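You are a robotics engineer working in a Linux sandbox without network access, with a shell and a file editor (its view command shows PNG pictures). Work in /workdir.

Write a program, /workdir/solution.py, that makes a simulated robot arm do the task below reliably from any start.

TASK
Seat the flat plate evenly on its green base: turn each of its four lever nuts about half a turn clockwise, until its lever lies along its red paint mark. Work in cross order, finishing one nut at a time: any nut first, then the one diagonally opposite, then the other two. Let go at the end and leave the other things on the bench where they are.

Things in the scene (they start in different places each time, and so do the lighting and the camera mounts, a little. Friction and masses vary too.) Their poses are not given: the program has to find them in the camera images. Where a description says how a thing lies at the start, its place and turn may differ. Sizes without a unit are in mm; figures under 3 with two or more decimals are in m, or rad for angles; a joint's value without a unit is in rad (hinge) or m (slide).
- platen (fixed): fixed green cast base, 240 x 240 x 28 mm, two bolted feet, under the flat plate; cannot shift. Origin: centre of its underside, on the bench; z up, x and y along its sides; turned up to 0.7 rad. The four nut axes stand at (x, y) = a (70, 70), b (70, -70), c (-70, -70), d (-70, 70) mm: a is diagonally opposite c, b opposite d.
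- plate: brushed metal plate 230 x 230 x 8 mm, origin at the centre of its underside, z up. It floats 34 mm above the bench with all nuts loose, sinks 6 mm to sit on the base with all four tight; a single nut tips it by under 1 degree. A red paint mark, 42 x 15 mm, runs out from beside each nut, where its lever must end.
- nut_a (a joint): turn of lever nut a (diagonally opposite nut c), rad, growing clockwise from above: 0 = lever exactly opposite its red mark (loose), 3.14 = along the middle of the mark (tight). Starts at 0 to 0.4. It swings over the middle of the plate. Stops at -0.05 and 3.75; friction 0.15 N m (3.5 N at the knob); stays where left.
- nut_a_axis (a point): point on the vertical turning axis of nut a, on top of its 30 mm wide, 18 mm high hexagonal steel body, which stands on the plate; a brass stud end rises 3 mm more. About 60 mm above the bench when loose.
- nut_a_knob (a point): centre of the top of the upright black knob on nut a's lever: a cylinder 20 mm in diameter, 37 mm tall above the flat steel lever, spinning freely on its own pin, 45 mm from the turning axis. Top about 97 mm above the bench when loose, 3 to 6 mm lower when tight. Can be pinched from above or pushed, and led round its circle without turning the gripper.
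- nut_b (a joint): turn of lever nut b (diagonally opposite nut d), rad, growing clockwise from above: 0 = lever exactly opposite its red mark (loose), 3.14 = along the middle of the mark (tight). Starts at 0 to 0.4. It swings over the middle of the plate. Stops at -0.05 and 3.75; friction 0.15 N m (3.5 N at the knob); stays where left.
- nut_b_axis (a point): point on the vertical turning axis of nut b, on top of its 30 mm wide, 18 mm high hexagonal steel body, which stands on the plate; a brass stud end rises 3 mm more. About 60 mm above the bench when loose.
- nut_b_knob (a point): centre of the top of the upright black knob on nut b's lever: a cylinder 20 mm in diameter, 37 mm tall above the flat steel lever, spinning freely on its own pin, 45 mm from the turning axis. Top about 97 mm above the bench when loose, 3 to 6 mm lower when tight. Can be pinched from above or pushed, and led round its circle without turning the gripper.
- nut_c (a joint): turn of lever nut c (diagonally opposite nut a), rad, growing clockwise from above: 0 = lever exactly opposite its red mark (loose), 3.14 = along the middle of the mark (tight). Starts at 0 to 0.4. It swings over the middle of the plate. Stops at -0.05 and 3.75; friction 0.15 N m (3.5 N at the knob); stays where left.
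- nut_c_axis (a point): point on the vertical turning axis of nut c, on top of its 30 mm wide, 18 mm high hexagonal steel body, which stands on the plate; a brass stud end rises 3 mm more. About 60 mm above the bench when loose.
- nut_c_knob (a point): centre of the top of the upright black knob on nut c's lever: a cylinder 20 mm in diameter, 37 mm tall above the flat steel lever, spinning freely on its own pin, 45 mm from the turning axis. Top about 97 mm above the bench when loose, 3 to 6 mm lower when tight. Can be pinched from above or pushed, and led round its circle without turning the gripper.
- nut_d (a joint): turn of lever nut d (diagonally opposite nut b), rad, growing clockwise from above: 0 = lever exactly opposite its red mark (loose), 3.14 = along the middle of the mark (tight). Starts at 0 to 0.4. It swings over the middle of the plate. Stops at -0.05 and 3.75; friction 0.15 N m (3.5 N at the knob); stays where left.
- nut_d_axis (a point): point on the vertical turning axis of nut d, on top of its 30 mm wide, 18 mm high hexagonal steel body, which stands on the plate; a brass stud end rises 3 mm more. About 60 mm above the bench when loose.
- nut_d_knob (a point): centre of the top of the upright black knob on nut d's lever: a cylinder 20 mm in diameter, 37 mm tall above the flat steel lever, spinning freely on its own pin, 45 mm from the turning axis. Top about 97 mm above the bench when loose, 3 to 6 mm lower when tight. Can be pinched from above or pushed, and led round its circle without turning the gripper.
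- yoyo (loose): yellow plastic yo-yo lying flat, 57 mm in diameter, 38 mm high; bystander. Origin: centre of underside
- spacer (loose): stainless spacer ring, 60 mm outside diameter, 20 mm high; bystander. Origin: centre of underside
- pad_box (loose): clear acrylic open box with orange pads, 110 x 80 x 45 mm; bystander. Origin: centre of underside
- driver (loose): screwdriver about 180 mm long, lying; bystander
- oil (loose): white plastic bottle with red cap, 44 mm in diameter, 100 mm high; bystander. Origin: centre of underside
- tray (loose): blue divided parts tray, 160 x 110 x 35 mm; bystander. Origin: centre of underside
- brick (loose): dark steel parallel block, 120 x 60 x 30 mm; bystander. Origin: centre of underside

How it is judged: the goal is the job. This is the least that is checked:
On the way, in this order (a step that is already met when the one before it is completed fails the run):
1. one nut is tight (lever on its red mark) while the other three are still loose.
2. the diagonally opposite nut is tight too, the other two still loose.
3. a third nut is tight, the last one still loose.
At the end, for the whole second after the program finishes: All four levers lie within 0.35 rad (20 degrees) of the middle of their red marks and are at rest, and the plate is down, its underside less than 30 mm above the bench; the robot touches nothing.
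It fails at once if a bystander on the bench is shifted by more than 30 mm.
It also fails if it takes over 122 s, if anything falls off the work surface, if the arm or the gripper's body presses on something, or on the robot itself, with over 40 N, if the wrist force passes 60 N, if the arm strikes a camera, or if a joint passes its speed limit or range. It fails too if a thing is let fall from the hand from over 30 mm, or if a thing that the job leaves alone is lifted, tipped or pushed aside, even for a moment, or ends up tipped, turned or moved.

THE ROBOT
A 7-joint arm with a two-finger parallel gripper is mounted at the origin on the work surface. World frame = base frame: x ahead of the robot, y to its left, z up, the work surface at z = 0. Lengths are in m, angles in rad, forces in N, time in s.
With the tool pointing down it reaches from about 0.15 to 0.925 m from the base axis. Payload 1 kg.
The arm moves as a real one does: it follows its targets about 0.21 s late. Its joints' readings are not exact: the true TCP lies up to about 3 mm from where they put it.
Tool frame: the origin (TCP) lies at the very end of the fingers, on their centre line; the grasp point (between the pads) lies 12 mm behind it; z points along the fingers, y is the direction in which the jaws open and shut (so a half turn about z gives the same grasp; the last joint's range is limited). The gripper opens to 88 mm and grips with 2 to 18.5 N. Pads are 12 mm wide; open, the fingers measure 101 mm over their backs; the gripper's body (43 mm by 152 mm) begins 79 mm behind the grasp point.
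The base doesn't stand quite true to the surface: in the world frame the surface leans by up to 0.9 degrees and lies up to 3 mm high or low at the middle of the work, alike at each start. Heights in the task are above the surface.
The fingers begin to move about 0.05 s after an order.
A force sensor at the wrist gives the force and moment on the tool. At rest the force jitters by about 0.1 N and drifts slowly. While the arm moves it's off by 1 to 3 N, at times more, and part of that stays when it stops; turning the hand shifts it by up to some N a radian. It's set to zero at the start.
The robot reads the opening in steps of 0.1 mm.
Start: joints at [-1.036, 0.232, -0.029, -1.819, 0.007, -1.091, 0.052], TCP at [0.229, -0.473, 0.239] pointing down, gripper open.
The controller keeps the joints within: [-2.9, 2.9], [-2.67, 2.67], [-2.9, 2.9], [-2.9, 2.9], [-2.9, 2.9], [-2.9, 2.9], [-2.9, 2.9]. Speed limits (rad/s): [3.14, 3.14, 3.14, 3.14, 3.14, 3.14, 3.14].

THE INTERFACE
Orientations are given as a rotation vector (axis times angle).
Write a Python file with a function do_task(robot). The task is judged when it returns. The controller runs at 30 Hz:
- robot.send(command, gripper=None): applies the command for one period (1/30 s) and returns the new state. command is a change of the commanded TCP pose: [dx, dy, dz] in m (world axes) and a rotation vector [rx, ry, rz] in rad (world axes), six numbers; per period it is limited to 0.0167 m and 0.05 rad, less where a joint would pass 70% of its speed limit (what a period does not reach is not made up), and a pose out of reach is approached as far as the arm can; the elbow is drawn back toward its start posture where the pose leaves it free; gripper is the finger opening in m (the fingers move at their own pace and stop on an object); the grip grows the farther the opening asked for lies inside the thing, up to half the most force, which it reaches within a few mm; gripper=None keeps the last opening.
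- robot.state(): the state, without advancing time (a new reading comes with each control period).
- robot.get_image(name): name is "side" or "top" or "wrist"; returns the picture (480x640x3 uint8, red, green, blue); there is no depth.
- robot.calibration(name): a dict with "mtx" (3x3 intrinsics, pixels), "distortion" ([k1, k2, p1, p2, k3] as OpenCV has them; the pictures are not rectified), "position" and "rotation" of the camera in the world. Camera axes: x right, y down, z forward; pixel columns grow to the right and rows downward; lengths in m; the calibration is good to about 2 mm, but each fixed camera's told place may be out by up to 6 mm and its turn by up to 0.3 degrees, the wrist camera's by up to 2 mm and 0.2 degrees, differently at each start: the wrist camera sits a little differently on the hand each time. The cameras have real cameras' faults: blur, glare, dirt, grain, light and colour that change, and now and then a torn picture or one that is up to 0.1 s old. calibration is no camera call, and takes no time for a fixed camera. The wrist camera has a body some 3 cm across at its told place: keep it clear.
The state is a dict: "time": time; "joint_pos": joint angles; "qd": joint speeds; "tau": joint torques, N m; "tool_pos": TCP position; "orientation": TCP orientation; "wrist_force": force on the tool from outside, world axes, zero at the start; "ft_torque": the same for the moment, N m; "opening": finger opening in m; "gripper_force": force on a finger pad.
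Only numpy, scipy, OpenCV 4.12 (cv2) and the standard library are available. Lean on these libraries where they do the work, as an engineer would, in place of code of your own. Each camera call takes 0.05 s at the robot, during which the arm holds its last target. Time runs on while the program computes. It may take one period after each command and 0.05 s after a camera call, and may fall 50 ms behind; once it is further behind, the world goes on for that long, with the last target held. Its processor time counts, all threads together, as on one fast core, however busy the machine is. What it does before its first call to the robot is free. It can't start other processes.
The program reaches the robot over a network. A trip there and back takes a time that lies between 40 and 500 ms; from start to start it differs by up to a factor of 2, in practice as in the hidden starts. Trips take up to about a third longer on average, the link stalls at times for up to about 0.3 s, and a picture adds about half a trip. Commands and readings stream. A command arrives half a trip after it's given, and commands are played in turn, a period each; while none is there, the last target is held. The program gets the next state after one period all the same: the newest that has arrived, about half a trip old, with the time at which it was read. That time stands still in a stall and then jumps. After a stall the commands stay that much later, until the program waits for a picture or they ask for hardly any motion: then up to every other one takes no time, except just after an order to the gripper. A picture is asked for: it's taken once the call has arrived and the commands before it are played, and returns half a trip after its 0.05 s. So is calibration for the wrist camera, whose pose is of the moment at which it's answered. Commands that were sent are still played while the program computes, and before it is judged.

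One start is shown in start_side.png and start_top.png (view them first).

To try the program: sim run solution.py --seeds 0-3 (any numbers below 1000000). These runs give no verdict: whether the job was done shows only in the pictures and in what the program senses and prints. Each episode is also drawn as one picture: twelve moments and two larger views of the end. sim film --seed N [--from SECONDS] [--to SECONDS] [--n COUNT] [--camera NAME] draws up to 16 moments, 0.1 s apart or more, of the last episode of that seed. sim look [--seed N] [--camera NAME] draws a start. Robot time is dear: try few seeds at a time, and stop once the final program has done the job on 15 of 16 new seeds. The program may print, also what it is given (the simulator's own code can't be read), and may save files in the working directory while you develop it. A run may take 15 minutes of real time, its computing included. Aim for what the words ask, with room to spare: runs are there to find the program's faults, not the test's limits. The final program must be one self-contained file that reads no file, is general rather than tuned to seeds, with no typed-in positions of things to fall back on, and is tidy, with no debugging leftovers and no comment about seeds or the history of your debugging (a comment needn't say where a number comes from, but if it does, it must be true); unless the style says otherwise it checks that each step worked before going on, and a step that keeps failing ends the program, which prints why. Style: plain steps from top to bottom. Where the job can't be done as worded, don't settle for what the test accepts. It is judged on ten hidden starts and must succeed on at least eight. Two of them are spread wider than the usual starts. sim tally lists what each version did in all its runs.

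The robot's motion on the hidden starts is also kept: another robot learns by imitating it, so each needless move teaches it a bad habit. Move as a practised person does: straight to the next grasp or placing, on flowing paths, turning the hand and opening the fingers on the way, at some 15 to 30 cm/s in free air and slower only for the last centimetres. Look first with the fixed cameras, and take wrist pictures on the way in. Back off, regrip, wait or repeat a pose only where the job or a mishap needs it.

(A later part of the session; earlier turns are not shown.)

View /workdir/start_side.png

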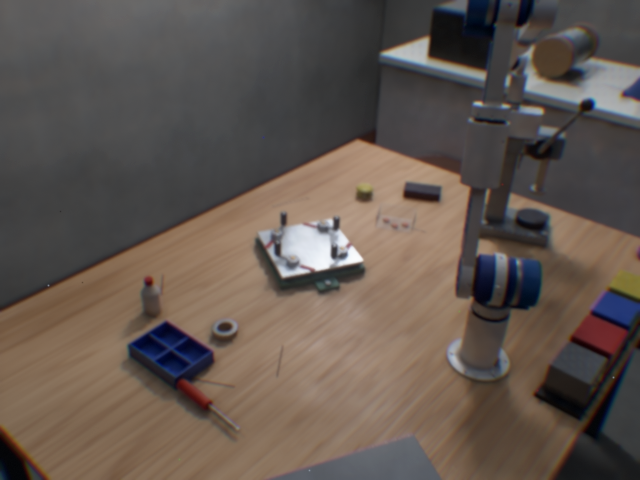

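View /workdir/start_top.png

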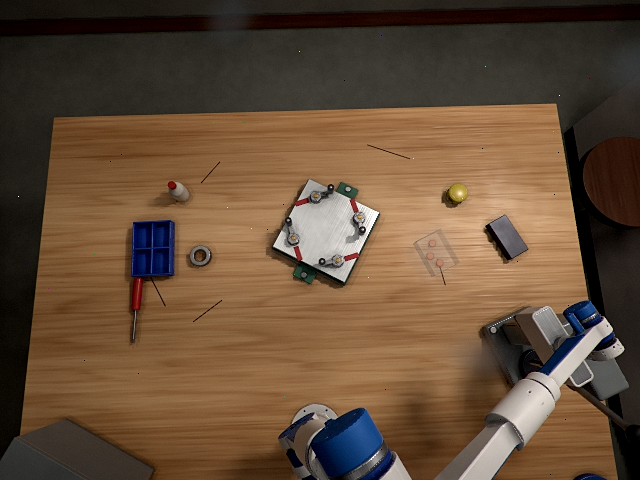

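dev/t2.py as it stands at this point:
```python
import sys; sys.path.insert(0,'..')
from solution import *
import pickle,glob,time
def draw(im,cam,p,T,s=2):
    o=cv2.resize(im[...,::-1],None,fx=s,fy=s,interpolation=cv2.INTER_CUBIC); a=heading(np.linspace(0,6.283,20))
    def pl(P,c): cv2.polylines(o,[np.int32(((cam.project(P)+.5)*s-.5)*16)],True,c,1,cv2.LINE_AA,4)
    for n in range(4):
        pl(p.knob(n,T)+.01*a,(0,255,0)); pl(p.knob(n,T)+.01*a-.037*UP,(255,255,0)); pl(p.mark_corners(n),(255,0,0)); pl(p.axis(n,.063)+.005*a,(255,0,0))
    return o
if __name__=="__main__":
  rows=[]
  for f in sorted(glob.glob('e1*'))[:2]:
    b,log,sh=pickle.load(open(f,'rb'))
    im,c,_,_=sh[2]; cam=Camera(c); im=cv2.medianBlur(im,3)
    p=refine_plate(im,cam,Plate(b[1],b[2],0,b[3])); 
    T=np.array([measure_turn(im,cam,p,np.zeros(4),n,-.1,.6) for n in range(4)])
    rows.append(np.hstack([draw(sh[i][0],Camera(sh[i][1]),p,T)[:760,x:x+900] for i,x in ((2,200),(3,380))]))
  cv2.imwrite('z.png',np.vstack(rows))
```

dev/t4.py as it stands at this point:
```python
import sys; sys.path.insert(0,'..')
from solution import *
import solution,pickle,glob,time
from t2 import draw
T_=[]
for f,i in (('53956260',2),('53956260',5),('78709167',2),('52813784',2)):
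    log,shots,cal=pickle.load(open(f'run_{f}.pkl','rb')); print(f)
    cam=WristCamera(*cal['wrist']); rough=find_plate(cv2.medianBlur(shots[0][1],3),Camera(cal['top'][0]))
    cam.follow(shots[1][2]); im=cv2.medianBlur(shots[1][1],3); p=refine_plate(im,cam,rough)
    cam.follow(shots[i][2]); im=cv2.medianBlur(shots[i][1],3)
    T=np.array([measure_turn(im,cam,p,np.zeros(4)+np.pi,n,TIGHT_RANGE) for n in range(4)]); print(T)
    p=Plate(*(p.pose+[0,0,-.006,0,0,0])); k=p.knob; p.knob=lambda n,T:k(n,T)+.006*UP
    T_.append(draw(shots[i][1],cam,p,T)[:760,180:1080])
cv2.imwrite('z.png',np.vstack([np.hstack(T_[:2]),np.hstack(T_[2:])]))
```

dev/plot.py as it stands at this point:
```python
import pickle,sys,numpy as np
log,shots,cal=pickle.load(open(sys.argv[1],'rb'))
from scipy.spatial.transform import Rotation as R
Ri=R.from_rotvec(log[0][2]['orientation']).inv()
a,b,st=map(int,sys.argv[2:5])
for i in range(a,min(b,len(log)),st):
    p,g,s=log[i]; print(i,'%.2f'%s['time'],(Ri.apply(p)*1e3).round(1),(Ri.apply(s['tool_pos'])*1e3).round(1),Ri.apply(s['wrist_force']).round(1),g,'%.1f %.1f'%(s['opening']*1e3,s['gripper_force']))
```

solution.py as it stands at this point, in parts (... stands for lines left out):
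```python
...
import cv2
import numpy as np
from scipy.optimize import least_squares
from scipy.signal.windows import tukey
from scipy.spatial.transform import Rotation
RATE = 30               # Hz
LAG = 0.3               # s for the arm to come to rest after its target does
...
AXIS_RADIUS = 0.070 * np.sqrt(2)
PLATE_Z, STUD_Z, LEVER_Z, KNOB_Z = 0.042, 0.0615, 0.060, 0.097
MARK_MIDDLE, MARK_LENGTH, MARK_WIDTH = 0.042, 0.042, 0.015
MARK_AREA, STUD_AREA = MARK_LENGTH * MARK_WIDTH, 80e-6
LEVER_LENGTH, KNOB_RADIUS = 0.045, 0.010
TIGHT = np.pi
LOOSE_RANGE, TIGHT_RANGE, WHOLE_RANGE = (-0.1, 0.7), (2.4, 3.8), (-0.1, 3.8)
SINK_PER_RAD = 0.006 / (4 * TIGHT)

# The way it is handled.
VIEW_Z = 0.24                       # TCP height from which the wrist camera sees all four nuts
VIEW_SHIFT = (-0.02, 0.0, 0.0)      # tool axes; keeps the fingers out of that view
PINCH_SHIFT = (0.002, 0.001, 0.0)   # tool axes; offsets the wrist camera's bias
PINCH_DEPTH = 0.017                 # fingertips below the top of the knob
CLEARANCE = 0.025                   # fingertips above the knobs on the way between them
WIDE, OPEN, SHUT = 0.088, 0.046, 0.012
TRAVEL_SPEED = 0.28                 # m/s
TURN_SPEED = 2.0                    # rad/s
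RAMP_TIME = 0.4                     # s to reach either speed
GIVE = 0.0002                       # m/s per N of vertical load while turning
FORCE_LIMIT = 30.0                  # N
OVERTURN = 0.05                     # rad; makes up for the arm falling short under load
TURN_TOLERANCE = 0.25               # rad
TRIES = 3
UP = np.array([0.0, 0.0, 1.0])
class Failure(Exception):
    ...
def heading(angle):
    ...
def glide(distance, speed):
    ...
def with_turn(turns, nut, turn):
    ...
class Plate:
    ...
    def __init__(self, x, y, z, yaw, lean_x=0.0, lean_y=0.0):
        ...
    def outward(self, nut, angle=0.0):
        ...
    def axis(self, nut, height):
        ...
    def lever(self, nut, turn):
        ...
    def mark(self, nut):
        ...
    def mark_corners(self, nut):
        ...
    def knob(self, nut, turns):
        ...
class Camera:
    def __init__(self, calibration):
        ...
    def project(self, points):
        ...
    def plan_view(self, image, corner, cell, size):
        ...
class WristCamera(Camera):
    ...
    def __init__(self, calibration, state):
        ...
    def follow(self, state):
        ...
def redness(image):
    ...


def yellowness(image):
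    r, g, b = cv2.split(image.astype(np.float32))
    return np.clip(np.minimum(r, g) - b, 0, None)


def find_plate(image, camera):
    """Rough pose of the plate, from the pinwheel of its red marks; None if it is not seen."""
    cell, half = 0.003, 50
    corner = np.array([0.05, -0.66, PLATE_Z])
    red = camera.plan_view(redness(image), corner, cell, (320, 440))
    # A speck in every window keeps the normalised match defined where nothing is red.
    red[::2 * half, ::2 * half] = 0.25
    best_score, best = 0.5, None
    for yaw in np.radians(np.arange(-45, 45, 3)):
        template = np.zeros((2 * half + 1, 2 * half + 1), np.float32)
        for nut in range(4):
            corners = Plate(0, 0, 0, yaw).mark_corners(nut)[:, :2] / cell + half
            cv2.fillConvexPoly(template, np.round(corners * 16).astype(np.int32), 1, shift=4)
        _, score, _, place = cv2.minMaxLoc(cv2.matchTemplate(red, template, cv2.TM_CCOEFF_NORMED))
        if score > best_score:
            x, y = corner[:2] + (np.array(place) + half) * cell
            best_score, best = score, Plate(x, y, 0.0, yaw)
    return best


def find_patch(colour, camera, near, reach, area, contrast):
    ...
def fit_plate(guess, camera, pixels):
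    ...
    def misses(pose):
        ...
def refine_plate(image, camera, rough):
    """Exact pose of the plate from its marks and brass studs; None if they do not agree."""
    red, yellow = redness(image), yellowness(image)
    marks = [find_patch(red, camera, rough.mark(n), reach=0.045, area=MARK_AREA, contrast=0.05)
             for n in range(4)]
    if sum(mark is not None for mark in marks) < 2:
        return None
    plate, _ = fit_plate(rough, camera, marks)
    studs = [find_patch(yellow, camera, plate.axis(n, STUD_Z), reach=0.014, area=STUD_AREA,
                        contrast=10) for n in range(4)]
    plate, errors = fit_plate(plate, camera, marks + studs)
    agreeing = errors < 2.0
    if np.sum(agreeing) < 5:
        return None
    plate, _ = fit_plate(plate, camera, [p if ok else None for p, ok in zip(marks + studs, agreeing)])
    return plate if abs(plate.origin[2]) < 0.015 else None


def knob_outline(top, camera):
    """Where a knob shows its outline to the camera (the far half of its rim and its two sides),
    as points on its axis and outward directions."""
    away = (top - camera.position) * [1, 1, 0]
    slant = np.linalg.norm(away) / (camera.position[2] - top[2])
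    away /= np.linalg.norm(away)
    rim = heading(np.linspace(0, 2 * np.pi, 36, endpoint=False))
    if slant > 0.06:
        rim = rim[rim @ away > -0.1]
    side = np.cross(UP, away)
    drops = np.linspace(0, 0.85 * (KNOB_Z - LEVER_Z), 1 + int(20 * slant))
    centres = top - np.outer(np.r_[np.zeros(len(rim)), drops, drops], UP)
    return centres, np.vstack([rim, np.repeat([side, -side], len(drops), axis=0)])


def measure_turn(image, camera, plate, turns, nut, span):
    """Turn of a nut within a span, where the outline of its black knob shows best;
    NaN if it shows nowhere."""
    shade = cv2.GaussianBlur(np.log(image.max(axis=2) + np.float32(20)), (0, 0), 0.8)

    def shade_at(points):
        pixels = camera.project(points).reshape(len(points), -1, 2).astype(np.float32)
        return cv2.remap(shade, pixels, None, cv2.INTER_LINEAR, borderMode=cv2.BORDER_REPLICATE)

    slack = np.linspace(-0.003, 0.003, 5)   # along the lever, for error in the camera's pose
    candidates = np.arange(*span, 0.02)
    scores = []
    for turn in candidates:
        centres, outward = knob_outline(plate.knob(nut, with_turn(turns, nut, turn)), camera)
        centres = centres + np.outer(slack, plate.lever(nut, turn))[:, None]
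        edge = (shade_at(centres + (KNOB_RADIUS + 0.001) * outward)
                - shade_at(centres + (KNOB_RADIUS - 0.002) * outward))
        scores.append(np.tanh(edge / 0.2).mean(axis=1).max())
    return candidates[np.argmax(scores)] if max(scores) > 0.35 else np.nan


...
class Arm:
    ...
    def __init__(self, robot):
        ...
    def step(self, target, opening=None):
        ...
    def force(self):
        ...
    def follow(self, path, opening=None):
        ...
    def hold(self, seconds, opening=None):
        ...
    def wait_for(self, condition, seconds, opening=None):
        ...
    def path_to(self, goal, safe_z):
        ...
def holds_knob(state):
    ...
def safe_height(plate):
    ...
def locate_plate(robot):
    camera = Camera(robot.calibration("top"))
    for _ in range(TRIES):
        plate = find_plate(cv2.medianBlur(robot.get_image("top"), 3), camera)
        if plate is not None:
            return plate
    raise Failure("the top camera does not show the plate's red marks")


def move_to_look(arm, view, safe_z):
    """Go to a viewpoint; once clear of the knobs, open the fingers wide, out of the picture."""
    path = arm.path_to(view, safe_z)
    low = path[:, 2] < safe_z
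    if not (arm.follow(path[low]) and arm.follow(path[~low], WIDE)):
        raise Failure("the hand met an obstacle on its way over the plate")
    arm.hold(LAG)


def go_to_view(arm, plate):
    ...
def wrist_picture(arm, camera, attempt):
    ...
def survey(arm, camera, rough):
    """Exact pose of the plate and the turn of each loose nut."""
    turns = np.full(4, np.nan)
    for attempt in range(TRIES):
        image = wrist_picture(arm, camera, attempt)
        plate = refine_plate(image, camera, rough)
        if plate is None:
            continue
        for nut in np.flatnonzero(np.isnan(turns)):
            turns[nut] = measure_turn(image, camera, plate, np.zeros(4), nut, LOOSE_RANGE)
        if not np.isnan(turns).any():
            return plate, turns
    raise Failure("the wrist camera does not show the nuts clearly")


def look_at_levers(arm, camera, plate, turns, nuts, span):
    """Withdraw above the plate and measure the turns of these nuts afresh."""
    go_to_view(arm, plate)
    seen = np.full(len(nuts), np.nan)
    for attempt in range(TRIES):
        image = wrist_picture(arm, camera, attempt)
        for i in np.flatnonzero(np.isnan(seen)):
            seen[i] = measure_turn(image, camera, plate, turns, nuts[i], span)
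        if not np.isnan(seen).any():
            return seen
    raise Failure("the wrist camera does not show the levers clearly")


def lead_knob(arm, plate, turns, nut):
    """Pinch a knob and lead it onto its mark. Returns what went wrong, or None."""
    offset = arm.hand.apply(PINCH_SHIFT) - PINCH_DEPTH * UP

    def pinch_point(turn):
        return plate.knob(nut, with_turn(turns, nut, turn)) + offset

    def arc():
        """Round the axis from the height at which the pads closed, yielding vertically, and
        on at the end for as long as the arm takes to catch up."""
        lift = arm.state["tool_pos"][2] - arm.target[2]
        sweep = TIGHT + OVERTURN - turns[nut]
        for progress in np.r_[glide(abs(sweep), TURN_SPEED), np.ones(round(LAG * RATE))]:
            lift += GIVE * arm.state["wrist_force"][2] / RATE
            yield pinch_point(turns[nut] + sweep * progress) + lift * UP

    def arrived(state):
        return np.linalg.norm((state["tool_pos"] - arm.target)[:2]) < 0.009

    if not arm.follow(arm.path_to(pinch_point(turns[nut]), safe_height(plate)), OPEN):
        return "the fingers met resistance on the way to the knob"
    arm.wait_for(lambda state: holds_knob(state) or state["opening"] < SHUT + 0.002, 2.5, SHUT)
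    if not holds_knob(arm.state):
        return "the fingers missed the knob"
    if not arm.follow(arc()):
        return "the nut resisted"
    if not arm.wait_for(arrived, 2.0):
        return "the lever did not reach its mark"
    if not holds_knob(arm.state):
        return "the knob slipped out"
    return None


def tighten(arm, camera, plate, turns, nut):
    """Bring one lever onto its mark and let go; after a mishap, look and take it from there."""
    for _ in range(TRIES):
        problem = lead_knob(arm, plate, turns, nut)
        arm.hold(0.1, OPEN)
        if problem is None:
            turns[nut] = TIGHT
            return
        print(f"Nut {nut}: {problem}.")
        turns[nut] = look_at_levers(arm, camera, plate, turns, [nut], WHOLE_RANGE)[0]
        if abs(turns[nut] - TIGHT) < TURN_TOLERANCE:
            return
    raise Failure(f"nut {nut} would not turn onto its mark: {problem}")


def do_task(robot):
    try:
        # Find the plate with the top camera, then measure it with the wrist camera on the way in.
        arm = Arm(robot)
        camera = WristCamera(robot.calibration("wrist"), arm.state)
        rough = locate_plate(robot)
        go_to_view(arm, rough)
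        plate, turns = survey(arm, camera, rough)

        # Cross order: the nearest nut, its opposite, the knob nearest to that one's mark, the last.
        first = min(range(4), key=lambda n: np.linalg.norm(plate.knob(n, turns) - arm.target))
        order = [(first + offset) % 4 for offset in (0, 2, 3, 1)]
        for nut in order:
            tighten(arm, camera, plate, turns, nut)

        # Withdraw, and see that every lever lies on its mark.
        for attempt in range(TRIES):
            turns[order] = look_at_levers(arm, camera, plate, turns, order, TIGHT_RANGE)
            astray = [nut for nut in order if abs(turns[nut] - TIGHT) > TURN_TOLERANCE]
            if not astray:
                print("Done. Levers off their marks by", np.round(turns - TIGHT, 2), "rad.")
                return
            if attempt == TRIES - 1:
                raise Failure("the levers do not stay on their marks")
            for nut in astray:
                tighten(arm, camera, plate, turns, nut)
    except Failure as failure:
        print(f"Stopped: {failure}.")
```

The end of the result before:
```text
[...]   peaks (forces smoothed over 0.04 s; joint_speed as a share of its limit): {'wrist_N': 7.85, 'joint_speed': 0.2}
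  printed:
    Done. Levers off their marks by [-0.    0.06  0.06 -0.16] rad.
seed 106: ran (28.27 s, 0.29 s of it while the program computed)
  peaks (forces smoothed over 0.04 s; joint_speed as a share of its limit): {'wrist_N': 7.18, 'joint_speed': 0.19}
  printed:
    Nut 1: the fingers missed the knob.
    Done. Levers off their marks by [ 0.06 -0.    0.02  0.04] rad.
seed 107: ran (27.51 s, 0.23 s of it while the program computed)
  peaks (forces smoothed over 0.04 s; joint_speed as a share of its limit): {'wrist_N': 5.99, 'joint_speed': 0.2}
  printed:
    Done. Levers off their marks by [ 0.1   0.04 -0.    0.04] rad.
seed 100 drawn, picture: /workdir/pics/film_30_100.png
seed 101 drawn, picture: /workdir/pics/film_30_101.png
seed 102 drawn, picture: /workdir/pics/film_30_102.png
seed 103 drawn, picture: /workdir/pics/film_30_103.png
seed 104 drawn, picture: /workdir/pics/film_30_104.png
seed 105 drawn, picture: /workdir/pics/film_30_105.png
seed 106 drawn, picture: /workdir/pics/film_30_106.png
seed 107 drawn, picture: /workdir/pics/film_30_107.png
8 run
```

```bash
cd /workdir; cat solution.py dev/wrap.py > dev/s.py; sim run dev/s.py --seeds 105-106 | tee dev/o.txt; cd dev; cat > t4.py <<'E'
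import sys; sys.path.insert(0,'..')
from solution import *
import solution,pickle,glob,time
from t2 import draw
rows=[]
for f in sys.argv[1:]:
    log,shots,cal=pickle.load(open(f+'.pkl','rb')); print(f,len(shots))
    cam=WristCamera(*cal['wrist']); rough=find_plate(cv2.medianBlur(shots[0][1],3),Camera(cal['top'][0]))
    cam.follow(shots[1][2]); im=cv2.medianBlur(shots[1][1],3); p=refine_plate(im,cam,rough); print(p.pose)
    T=np.array([measure_turn(im,cam,p,np.zeros(4),n,LOOSE_RANGE) for n in range(4)]); a=draw(shots[1][1],cam,p,T); print(T)
    cam.follow(shots[-1][2]); im=cv2.medianBlur(shots[-1][1],3)
    T=np.array([measure_turn(im,cam,p,np.zeros(4)+np.pi,n,TIGHT_RANGE) for n in range(4)]); b=draw(shots[-1][1],cam,p,T)
    rows.append(np.hstack([a[:760,180:1080],b[:760,180:1080]]))
cv2.imwrite('z.png',np.vstack(rows))
E
python3 t4.py $(grep -o 'run_[0-9]*' o.txt); python3 plot.py $(grep -o 'run_[0-9]*' o.txt|tail -1).pkl 70 200 4
```

View /workdir/dev/z.png

```text
seed 105: ran (27.89 s, 0.32 s of it while the program computed)
  peaks (forces smoothed over 0.04 s; joint_speed as a share of its limit): {'wrist_N': 7.66, 'joint_speed': 0.2}
  printed:
    Done. Levers off their marks by [ 0.02  0.06  0.06 -0.16] rad.
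    run_11654795
    Fxy,Fz,minopen [([6.0, 4.0], 19.7), ([6.0, 4.0], 19.7), ([6.0, 6.0], 19.7), ([6.0, 3.0], 19.7)] free 2.8
seed 106: ran (16.31 s, 0.38 s of it while the program computed)
  peaks (forces smoothed over 0.04 s; joint_speed as a share of its limit): {'wrist_N': 0.56, 'joint_speed': 0.19}
  printed:
    Nut 1: the fingers missed the knob.
    Nut 1: the fingers missed the knob.
    Nut 1: the fingers missed the knob.
    Stopped: nut 1 would not turn onto its mark: the fingers missed the knob.
    run_54427416
    Fxy,Fz,minopen [] free 1.6
seed 105 drawn, picture: /workdir/pics/film_32_105.png
seed 106 drawn, picture: /workdir/pics/film_32_106.png
2 run
run_11654795 3
[ 5.66049297e-01  8.24874101e-02  2.58220218e-03  1.17517046e-02
  9.66042488e-03 -3.83631075e-04]
[0.1  0.08 0.24 0.12]
run_54427416 5
[ 0.60585446 -0.07091065  0.00184773 -0.11157635  0.00742141 -0.00680766]
[0.18 0.48 0.08 0.12]
70 3.09 [ 312.2 -507.9 -240.3] [ 356.8 -401.6 -241.7] [ 1.1 -0.4 -0.7] 0.088 88.0 0.0
74 3.17 [ 312.2 -507.9 -240.3] [ 347.9 -422.8 -241.7] [0.9 0.2 0.3] 0.088 88.0 0.0
78 3.38 [ 312.2 -507.9 -240.3] [ 327.5 -471.6 -241.7] [ 0.7 -0.7  0.2] 0.088 88.0 0.0
82 4.23 [ 310.3 -508.6 -238.4] [ 312.8 -507.7 -240.7] [0.  0.1 0. ] 0.046 88.0 0.0
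86 4.42 [ 296.6 -514.  -223.5] [ 312.8 -507.8 -240.7] [-0.1  0.2 -0.1] 0.046 88.0 0.0
90 4.55 [ 272.2 -523.5 -192.6] [ 312.7 -507.8 -240.7] [-0.  -0.1 -0. ] 0.046 84.9 0.0
94 4.69 [ 251.8 -531.5 -156.6] [ 312.2 -508.2 -240.3] [0.4 0.7 0. ] 0.046 61.7 0.0
98 4.83 [ 245.1 -534.1 -121. ] [ 306.4 -512.  -233.9] [ 0.7  0.3 -0.9] 0.046 47.2 0.0
102 4.97 [ 244.9 -534.2  -93.5] [ 287.5 -519.2 -211.2] [ 0.7 -0.3 -1.2] 0.046 46.1 0.0
106 5.07 [ 245.  -534.2  -82.7] [ 271.1 -525.7 -188.2] [ 0.8 -0.9 -1.1] 0.046 46.0 0.0
110 5.22 [ 245.  -534.2  -82. ] [ 252.1 -532.8 -147.4] [-0.   0.3  0.2] 0.012 46.0 0.0
114 5.36 [ 245.  -534.2  -82. ] [ 246.3 -534.3 -115.1] [-0.2 -0.5  0.5] 0.012 46.0 0.0
118 5.47 [ 245.  -534.2  -82. ] [ 244.9 -534.1  -96.5] [-0.4  0.3  1.2] 0.012 46.0 0.0
122 5.60 [ 245.  -534.2  -82. ] [ 245.1 -534.1  -86.4] [-0.1  0.3  0. ] 0.012 35.8 0.0
126 5.76 [ 245.  -534.2  -82. ] [ 245.6 -534.4  -83.8] [-0.3 -0.1 -0.3] 0.012 13.9 0.0
130 5.89 [ 245.  -534.2  -82.2] [ 245.5 -534.1  -83. ] [ 0.1  0.1 -0.7] 0.046 12.2 0.0
134 6.03 [ 245.  -534.2  -88.9] [ 245.3 -533.5  -82.3] [-0.3  0.2 -0.3] 0.046 12.1 0.0
138 6.16 [ 248.6 -533.  -111.5] [ 245.2 -533.3  -82. ] [ 0.4 -0.1 -0.5] 0.046 16.0 0.0
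142 6.25 [ 264.6 -528.  -144.9] [ 245.3 -533.6  -82.2] [ 0.2 -0.1 -0.3] 0.088 30.8 0.0
146 6.42 [ 287.8 -520.7 -179.3] [ 245.3 -533.7  -83.2] [-0.1 -0.2  0.2] 0.088 45.4 0.0
150 6.55 [ 303.9 -515.6 -212.7] [ 245.8 -533.   -93. ] [-0.2  0.3  0.7] 0.088 46.0 0.0
154 6.68 [ 307.5 -514.5 -235.3] [ 251.5 -532.3 -117. ] [-0.4  0.   0.8] 0.088 61.8 0.0
158 6.83 [ 307.5 -514.5 -242. ] [ 270.4 -527.4 -152.6] [-0.  -0.8  0.2] 0.088 85.2 0.0
162 6.96 [ 307.5 -514.5 -242.2] [ 289.1 -521.8 -184. ] [ 0.2 -0.5 -0.4] 0.088 87.8 0.0
166 7.08 [ 307.5 -514.5 -242.2] [ 301.4 -518.1 -212.6] [ 0.1  0.5 -0.6] 0.088 88.0 0.0
170 7.77 [ 306.8 -514.7 -241.5] [ 308.4 -514.  -242.2] [ 0.  -0.4 -0.1] 0.046 88.0 0.0
174 7.85 [ 296.2 -518.  -231.2] [ 308.3 -514.2 -242.4] [-0.1 -0.   0.2] 0.046 88.0 0.0
178 8.03 [ 273.5 -525.2 -204.8] [ 308.1 -514.3 -242.5] [-0.2 -0.4  0.1] 0.046 88.0 0.0
182 8.17 [ 253.  -531.7 -170.7] [ 307.9 -514.4 -242.5] [-0.1 -0.2 -0.1] 0.046 72.2 0.0
186 8.29 [ 245.9 -533.9 -136.2] [ 306.2 -516.2 -241.6] [ 0.6 -0.6 -0.1] 0.046 50.8 0.0
190 8.41 [ 245.8 -533.9 -104.4] [ 296.9 -519.3 -232.4] [ 0.5 -0.4 -0.5] 0.046 46.4 0.0
194 8.57 [ 245.8 -533.9  -85.9] [ 274.7 -525.7 -202.9] [0.6 0.4 1.2] 0.046 46.0 0.0
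198 8.70 [ 245.8 -533.9  -82. ] [ 257.5 -531.1 -171. ] [-0.6 -0.8 -0. ] 0.046 46.0 0.0
/workdir/dev/t2.py:6: RuntimeWarning: invalid value encountered in cast
  def pl(P,c): cv2.polylines(o,[np.int32(((cam.project(P)+.5)*s-.5)*16)],True,c,1,cv2.LINE_AA,4)
```

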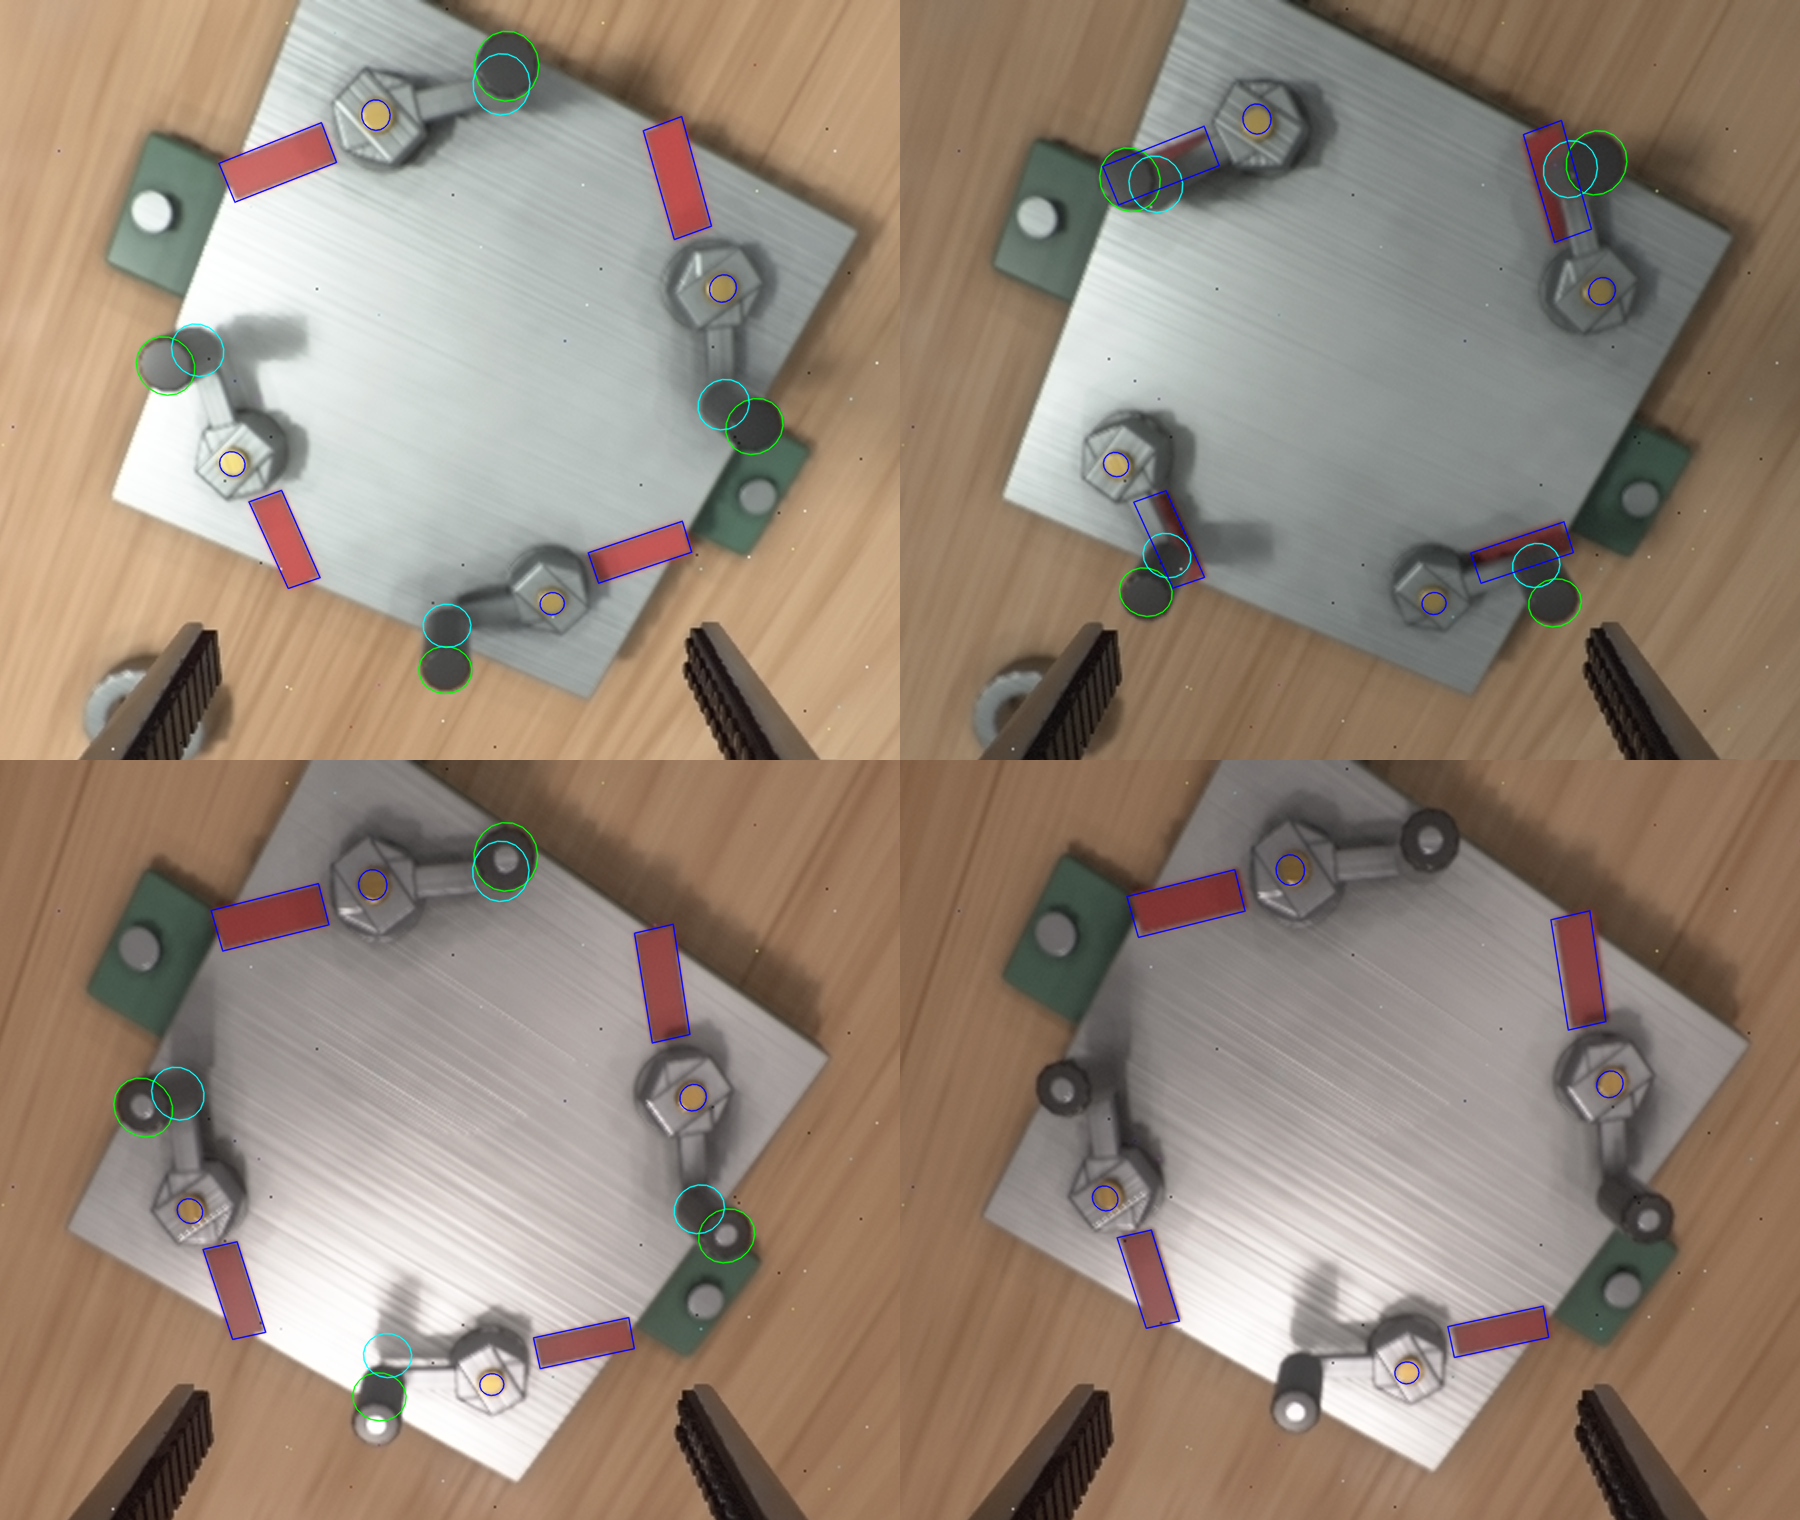

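```bash
cd /workdir/dev; cat > t8.py <<'E'
import sys; sys.path.insert(0,'..')
from solution import *
import pickle,glob
def mt(image, camera, plate, turns, nut, span, alpha, band, soft, base):
    hi=image.max(axis=2)+np.float32(20); lo=image.min(axis=2)+np.float32(20)
    shade = cv2.GaussianBlur(np.log(hi)+alpha*np.log(hi/lo), (0, 0), 0.8)
    slack=np.linspace(-.003,.003,5)
    ring = heading(np.linspace(0, 2 * np.pi, 36, endpoint=False))
    candidates = np.arange(*span, 0.02); scores = []
    for turn in candidates:
        top = plate.knob(nut, with_turn(turns, nut, turn))
        away = (top - camera.position) * [1, 1, 0]
        slant = np.linalg.norm(away) / (camera.position[2] - top[2])
        away /= np.linalg.norm(away)
        side = np.cross(UP, away); H=KNOB_Z - LEVER_Z
        drops = np.linspace(0, H, 1 + int(20 * slant))
        rim=ring if base else ring[ring@away>-.1]
        normals = np.vstack([rim, np.repeat([side, -side], len(drops), axis=0)])
        centres = top - np.r_[(rim@away<-.1)*H*base, drops, drops][:, None] * UP
        centres = centres + np.outer(slack, plate.lever(nut,turn))[:,None]
        outside, inside = (
            cv2.remap(shade, camera.project(centres + radius * normals).reshape(len(slack),-1,2).astype(np.float32),
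                      None, cv2.INTER_LINEAR, borderMode=cv2.BORDER_REPLICATE)
            for radius in band)
        e=np.tanh((outside - inside) / soft)
        scores.append(e.mean(1).max())
    scores=np.array(scores); b=np.argmax(scores)
    return candidates[b],scores[b],np.max(scores[abs(candidates-candidates[b])>.16])
D=[]
for f in sorted(glob.glob('run_*.pkl')):
    log,shots,cal=pickle.load(open(f,'rb'))
    cam=WristCamera(*cal['wrist']); rough=find_plate(cv2.medianBlur(shots[0][1],3),Camera(cal['top'][0]))
    cam.follow(shots[1][2]); im=cv2.medianBlur(shots[1][1],3); p=refine_plate(im,cam,rough); D.append((im,cam,p,0,f))
    for i in ([2,3,4,5] if '5395' in f else [2,3,4] if '5442' in f else [-1]):
        cam=WristCamera(*cal['wrist']); cam.follow(shots[i][2]); D.append((cv2.medianBlur(shots[i][1],3),cam,p,0 if '5442' in f else np.pi,f))
ref=None
k=[i for i,d in enumerate(D) if '5442' in d[4]]
for a in [(1,(.011,.008),.2,1),(0,(.011,.008),.2,0),(0,(.011,.008),.2,1),(1,(.011,.008),.2,0),(.5,(.011,.008),.2,1),(2,(.011,.008),.2,1),(1,(.011,.008),.3,1),(1,(.011,.008),.12,1),(1,(.011,.008),.2,.9)]:
    R=np.array([[mt(im,c,p,np.full(4,t),n,TIGHT_RANGE if t else LOOSE_RANGE,*a) for n in range(4)] for im,c,p,t,f in D])
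    ref=R if ref is None else ref
    m=(R[...,1]-R[...,2]).ravel(); d=abs(R[...,0]-ref[...,0]).ravel()
    print(a,'\n  minscore',np.sort(R[...,1].ravel())[:4].round(2),'margin',np.sort(m)[:6].round(2),np.median(m).round(2),'dev',np.sort(d)[-6:].round(2),'s106',R[k,1].round(2).tolist())
E
python3 t8.py
```

```text
(1, (0.011, 0.008), 0.2, 1) 
  minscore [0.49 0.51 0.6  0.61] margin [0.03 0.12 0.19 0.21 0.21 0.22] 0.42 dev [0. 0. 0. 0. 0. 0.] s106 [[0.2, 0.93, 0.59], [0.22, 0.92, 0.61], [0.2, 0.92, 0.62], [0.22, 0.92, 0.6]]
(0, (0.011, 0.008), 0.2, 0) 
  minscore [0.49 0.58 0.59 0.61] margin [0.   0.01 0.01 0.05 0.17 0.18] 0.39 dev [0.04 0.04 0.04 0.06 0.1  0.32] s106 [[0.2, 0.71, 0.7], [0.22, 0.71, 0.71], [0.52, 0.74, 0.69], [0.2, 0.72, 0.71]]
(0, (0.011, 0.008), 0.2, 1) 
  minscore [0.49 0.5  0.52 0.53] margin [0.05 0.1  0.11 0.12 0.13 0.14] 0.36 dev [0.06 0.06 0.06 0.06 0.08 0.1 ] s106 [[0.2, 0.79, 0.59], [0.2, 0.79, 0.61], [0.2, 0.78, 0.62], [0.2, 0.8, 0.6]]
(1, (0.011, 0.008), 0.2, 0) 
  minscore [0.53 0.69 0.7  0.71] margin [0.15 0.18 0.19 0.2  0.22 0.25] 0.44 dev [0.04 0.04 0.06 0.06 0.06 0.1 ] s106 [[0.22, 0.91, 0.71], [0.24, 0.9, 0.72], [0.22, 0.9, 0.75], [0.22, 0.91, 0.71]]
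(0.5, (0.011, 0.008), 0.2, 1) 
  minscore [0.49 0.51 0.57 0.6 ] margin [0.08 0.1  0.15 0.17 0.2  0.21] 0.39 dev [0.06 0.06 0.06 0.06 0.06 0.08] s106 [[0.2, 0.87, 0.59], [0.22, 0.87, 0.61], [0.2, 0.86, 0.62], [0.2, 0.87, 0.6]]
(2, (0.011, 0.008), 0.2, 1) 
  minscore [0.48 0.51 0.52 0.6 ] margin [0.17 0.17 0.19 0.2  0.2  0.2 ] 0.43 dev [0.02 0.02 0.02 0.02 0.02 0.12] s106 [[0.2, 0.97, 0.58], [0.22, 0.97, 0.6], [0.2, 0.97, 0.63], [0.22, 0.98, 0.6]]
(1, (0.011, 0.008), 0.3, 1) 
  minscore [0.36 0.41 0.51 0.54] margin [0.05 0.15 0.15 0.2  0.21 0.22] 0.39 dev [0.02 0.02 0.02 0.02 0.02 0.06] s106 [[0.2, 0.85, 0.5], [0.22, 0.84, 0.53], [0.2, 0.84, 0.55], [0.22, 0.84, 0.53]]
(1, (0.011, 0.008), 0.12, 1) 
  minscore [0.62 0.66 0.66 0.68] margin [0.02 0.09 0.16 0.17 0.18 0.18] 0.41 dev [0.04 0.04 0.04 0.04 0.06 0.06] s106 [[0.2, 0.98, 0.69], [0.22, 0.98, 0.69], [0.22, 0.98, 0.72], [0.22, 0.98, 0.68]]
(1, (0.011, 0.008), 0.2, 0.9) 
  minscore [0.5  0.53 0.61 0.63] margin [0.06 0.17 0.17 0.21 0.21 0.24] 0.42 dev [0.04 0.04 0.04 0.06 0.06 0.06] s106 [[0.22, 0.93, 0.57], [0.24, 0.93, 0.59], [0.22, 0.93, 0.62], [0.22, 0.93, 0.59]]
```

```bash
cd /workdir; python3 - <<'E'
s=open('solution.py').read()
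def rep(a,b):
    global s
    assert s.count(a)==1,a
    s=s.replace(a,b)
def between(a,b,new):
    global s
    i=s.index(a); j=s.index(b,i) if b else len(s)
    s=s[:i]+new+s[j:]
between("def knob_outline","def measure_turn",'''def knob_outline(top, camera):
    """A knob's silhouette (the far half of its top, the near half of its foot and its two sides),
    as points on its axis and outward directions."""
    away = (top - camera.position) * [1, 1, 0]
    slant = np.linalg.norm(away) / (camera.position[2] - top[2])
    away /= np.linalg.norm(away)
    rim = heading(np.linspace(0, 2 * np.pi, 36, endpoint=False))
    side = np.cross(UP, away)
    down = np.linspace(0, 1, 1 + int(20 * slant))
    centres = top - np.outer(np.r_[rim @ away < -0.1, down, down], 0.95 * (KNOB_Z - LEVER_Z) * UP)
    return centres, np.vstack([rim, np.repeat([side, -side], len(down), axis=0)])


''')
rep('''    shade = cv2.GaussianBlur(np.log(image.max(axis=2) + np.float32(20)), (0, 0), 0.8)
''','''    shade = unlike_black(image)
''')
rep('''def find_plate(''','''def unlike_black(image):
    """Grows with brightness and with colour: a glossy knob may be as bright as wood, but is grey."""
    r, g, b = cv2.split(np.log(image + np.float32(20)))
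    high, low = np.maximum(np.maximum(r, g), b), np.minimum(np.minimum(r, g), b)
    return cv2.GaussianBlur(high + 1.5 * (high - low), (0, 0), 0.8)


def find_plate(''')
rep("max(scores) > 0.35","max(scores) > 0.4")
between("VIEW_SHIFT =","PINCH_SHIFT",'''# Viewpoints from there in tool axes, clear of the fingers; the later ones see past glare or dirt.
VIEWS = [(-0.02, 0.0, 0.0), (-0.02, 0.045, -0.03), (-0.02, -0.045, -0.03)]
''')
between("def move_to_look","def lead_knob",'''def wrist_picture(arm, camera, plate, view):
    """Go to a viewpoint above the plate and take a picture. The fingers open wide, out of the
    picture, once they are clear of the knobs."""
    path = arm.path_to(plate.origin + VIEW_Z * UP + arm.hand.apply(view), safe_height(plate))
    low = path[:, 2] < safe_height(plate)
    if not (arm.follow(path[low]) and arm.follow(path[~low], WIDE)):
        raise Failure("the hand met an obstacle on its way over the plate")
    arm.hold(LAG)
    image = arm.robot.get_image("wrist")
    camera.follow(arm.robot.state())
    return cv2.medianBlur(image, 3)


def survey(arm, camera, rough):
    """Exact pose of the plate and the turn of each loose nut."""
    turns = np.full(4, np.nan)
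    for view in VIEWS:
        image = wrist_picture(arm, camera, rough, view)
        plate = refine_plate(image, camera, rough)
        if plate is None:
            continue
        for nut in np.flatnonzero(np.isnan(turns)):
            turns[nut] = measure_turn(image, camera, plate, np.zeros(4), nut, LOOSE_RANGE)
        if not np.isnan(turns).any():
            return plate, turns
    raise Failure("the wrist camera does not show the nuts clearly")


def look_at_levers(arm, camera, plate, turns, nuts, span, first_view):
    """Withdraw above the plate and measure the turns of these nuts afresh."""
    seen = np.full(len(nuts), np.nan)
    for view in np.roll(VIEWS, -first_view, axis=0):
        image = wrist_picture(arm, camera, plate, view)
        for i in np.flatnonzero(np.isnan(seen)):
            seen[i] = measure_turn(image, camera, plate, turns, nuts[i], span)
        if not np.isnan(seen).any():
            return seen
    raise Failure("the wrist camera does not show the levers clearly")


''')
rep('''    for _ in range(TRIES):
        problem''','''    for attempt in range(TRIES):
        problem''')
rep("[nut], WHOLE_RANGE)","[nut], WHOLE_RANGE, attempt + 1)")
rep("order, TIGHT_RANGE)","order, TIGHT_RANGE, attempt)")
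rep("        go_to_view(arm, rough)\n","")
rep('''    plate, _ = fit_plate(plate, camera, [p if ok else None for p, ok in zip(marks + studs, agreeing)])
''','''    kept = [pixel if agrees else None for pixel, agrees in zip(marks + studs, agreeing)]
    plate, _ = fit_plate(plate, camera, kept)
''')
open('solution.py','w').write(s)
s=s.replace("    return candidates[np.argmax(scores)]","    sc=np.array(scores); Q.append((round(sc.max(),2),round(sc.max()-sc[abs(candidates-candidates[sc.argmax()])>.16].max(),2)))\n    return candidates[np.argmax(scores)]")
s=s.replace("    return best\n","    print('top',round(best_score,2),end=' ')\n    return best\n").replace("    agreeing = errors < 2.0\n","    agreeing = errors < 2.0; print('agree',agreeing.sum(),end=' ')\n")
s+='''
Q=[]
def do_task(robot):
    arm=Arm(robot); camera=WristCamera(robot.calibration("wrist"), arm.state); rough=locate_plate(robot); K=[]
    for v in VIEWS[0],VIEWS[1+int(rough.origin[0]*1e3)%2]:
        im=wrist_picture(arm,camera,rough,v); p=refine_plate(im,camera,rough)
        if p is None: print("NONE"); continue
        Q.clear(); T=np.array([measure_turn(im,camera,p,np.zeros(4),n,LOOSE_RANGE) for n in range(4)])
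        print(T.round(2),np.min(Q,0)); K.append([p.knob(n,T) for n in range(4)])
    print("diff mm",(np.linalg.norm(np.diff(K,axis=0)[0][:,:2],axis=1)*1e3).round(1),p.pose[:4].round(3))
'''
open('dev/s2.py','w').write(s+open('dev/wrap.py').read().split("        seg=[]")[0].replace('run_%','look_%'))
E
sim run dev/s2.py --seeds 200-215 | grep -v -e peaks -e printed -e drawn
```

```text
seed 200: ran (7.95 s, 0.3 s of it while the program computed)
    top 0.9 agree 8 [0.1  0.24 0.24 0.32] [0.62 0.2 ]
    agree 7 [0.1  0.24 0.26 0.34] [0.6 0.3]
    diff mm [1.7 2.  1.1 1.5] [ 0.58   0.036  0.001 -0.448]
    look_71644462
seed 201: ran (7.11 s, 0.29 s of it while the program computed)
    top 0.91 agree 8 [0.2  0.28 0.18 0.06] [0.79 0.24]
    agree 8 [0.22 0.28 0.16 0.06] [0.73 0.26]
    diff mm [2.9 2.2 2.9 1.8] [0.518 0.032 0.001 0.126]
    look_02460692
seed 202: ran (7.94 s, 0.29 s of it while the program computed)
    top 0.89 agree 8 [0.04 0.02 0.02 0.2 ] [0.73 0.21]
    agree 8 [0.02 0.02 0.02 0.22] [0.56 0.16]
    diff mm [1.4 0.4 0.3 1.3] [ 0.588 -0.075  0.001  0.262]
    look_61604721
seed 203: ran (7.98 s, 0.29 s of it while the program computed)
    top 0.89 agree 8 [0.1  0.04 0.38 0.38] [0.67 0.18]
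    agree 8 [0.08 0.08 0.4  0.4 ] [0.69 0.06]
    diff mm [1.  1.8 1.  0.9] [ 0.561  0.06  -0.    -0.378]
    look_90482253
seed 204: ran (8.28 s, 0.28 s of it while the program computed)
    top 0.84 agree 8 [ 0.36  0.06  0.16 -0.02] [0.75 0.34]
    agree 8 [ 0.36  0.06  0.14 -0.08] [0.68 0.17]
    diff mm [2.3 2.3 3.1 2.3] [0.553 0.028 0.001 0.115]
    look_89073179
seed 205: ran (7.97 s, 0.29 s of it while the program computed)
    top 0.89 agree 8 [0.36 0.04 0.1  0.26] [0.73 0.32]
    agree 8 [0.36 0.04 0.08 0.32] [0.59 0.37]
    diff mm [0.5 0.4 0.8 3.1] [ 0.625  0.009  0.002 -0.374]
    look_76713675
seed 206: ran (6.96 s, 0.31 s of it while the program computed)
    top 0.89 agree 8 [0.14 0.34 0.2  0.1 ] [0.69 0.21]
    agree 7 [0.14 0.34 0.2  0.12] [0.7  0.27]
    diff mm [1.2 1.5 1.4 1.4] [ 0.523 -0.05   0.001 -0.175]
    look_81800679
seed 207: ran (8.12 s, 0.29 s of it while the program computed)
    top 0.91 agree 8 [0.1  0.04 0.26 0.12] [0.62 0.3 ]
    agree 8 [0.12 0.04 0.26 0.18] [0.57 0.23]
    diff mm [2.8 2.1 1.9 3.7] [0.617 0.064 0.002 0.104]
    look_64295580
seed 208: ran (7.32 s, 0.32 s of it while the program computed)
    top 0.9 agree 8 [0.2  0.04 0.26 0.36] [0.71 0.24]
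    agree 8 [0.2  0.04 0.26 0.38] [0.67 0.17]
    diff mm [0.3 0.2 0.1 1. ] [0.517 0.089 0.003 0.014]
    look_07167490
seed 209: ran (7.08 s, 0.28 s of it while the program computed)
    top 0.86 agree 8 [0.16 0.28 0.   0.22] [0.7  0.25]
    agree 8 [0.14 0.28 0.   0.28] [0.69 0.28]
    diff mm [1.4 0.5 0.2 3.1] [ 0.566 -0.042  0.002 -0.683]
    look_87515946
seed 210: ran (7.27 s, 0.29 s of it while the program computed)
    top 0.86 agree 8 [0.28 0.02 0.4  0.02] [0.75 0.27]
    agree 8 [0.28 0.02 0.4  0.04] [0.72 0.45]
    diff mm [0.1 0.4 0.5 0.6] [0.606 0.037 0.001 0.167]
    look_53723282
seed 211: ran (8.3 s, 0.31 s of it while the program computed)
    top 0.9 agree 8 [ 0.2   0.12  0.24 -0.02] [0.75 0.3 ]
    agree 8 [0.2  0.12 0.24 0.02] [0.7 0.1]
    diff mm [0.4 0.2 0.2 1.8] [ 0.587 -0.005  0.002 -0.088]
    look_05394415
seed 212: ran (7.49 s, 0.28 s of it while the program computed)
    top 0.83 agree 8 [ 0.02  0.16  0.04 -0.04] [0.71 0.36]
    agree 8 [0.   0.14 0.04 0.  ] [0.82 0.36]
    diff mm [1.4 1.2 0.3 2. ] [ 0.599 -0.004  0.002  0.404]
    look_79938480
seed 213: ran (7.19 s, 0.29 s of it while the program computed)
    top 0.85 agree 8 [0.34 0.16 0.04 0.02] [0.76 0.26]
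    agree 8 [0.32 0.16 0.02 0.06] [0.66 0.28]
    diff mm [1.2 0.4 0.7 2.1] [ 0.614 -0.026  0.001 -0.148]
    look_65207399
seed 214: ran (7.0 s, 0.28 s of it while the program computed)
    top 0.88 agree 8 [0.04 0.18 0.02 0.26] [0.55 0.18]
    agree 8 [0.02 0.18 0.04  nan] [0.37 0.19]
    diff mm [nan nan nan nan] [ 0.528 -0.103  0.001  0.562]
    look_03183749
seed 215: ran (8.02 s, 0.28 s of it while the program computed)
    top 0.88 agree 8 [0.08 0.2  0.24 0.26] [0.67 0.31]
    agree 7 [0.08 0.22 0.22 0.28] [0.69 0.39]
    diff mm [1.7 1.1 2.3 2.5] [0.611 0.021 0.001 0.494]
    look_83552218
16 run
```

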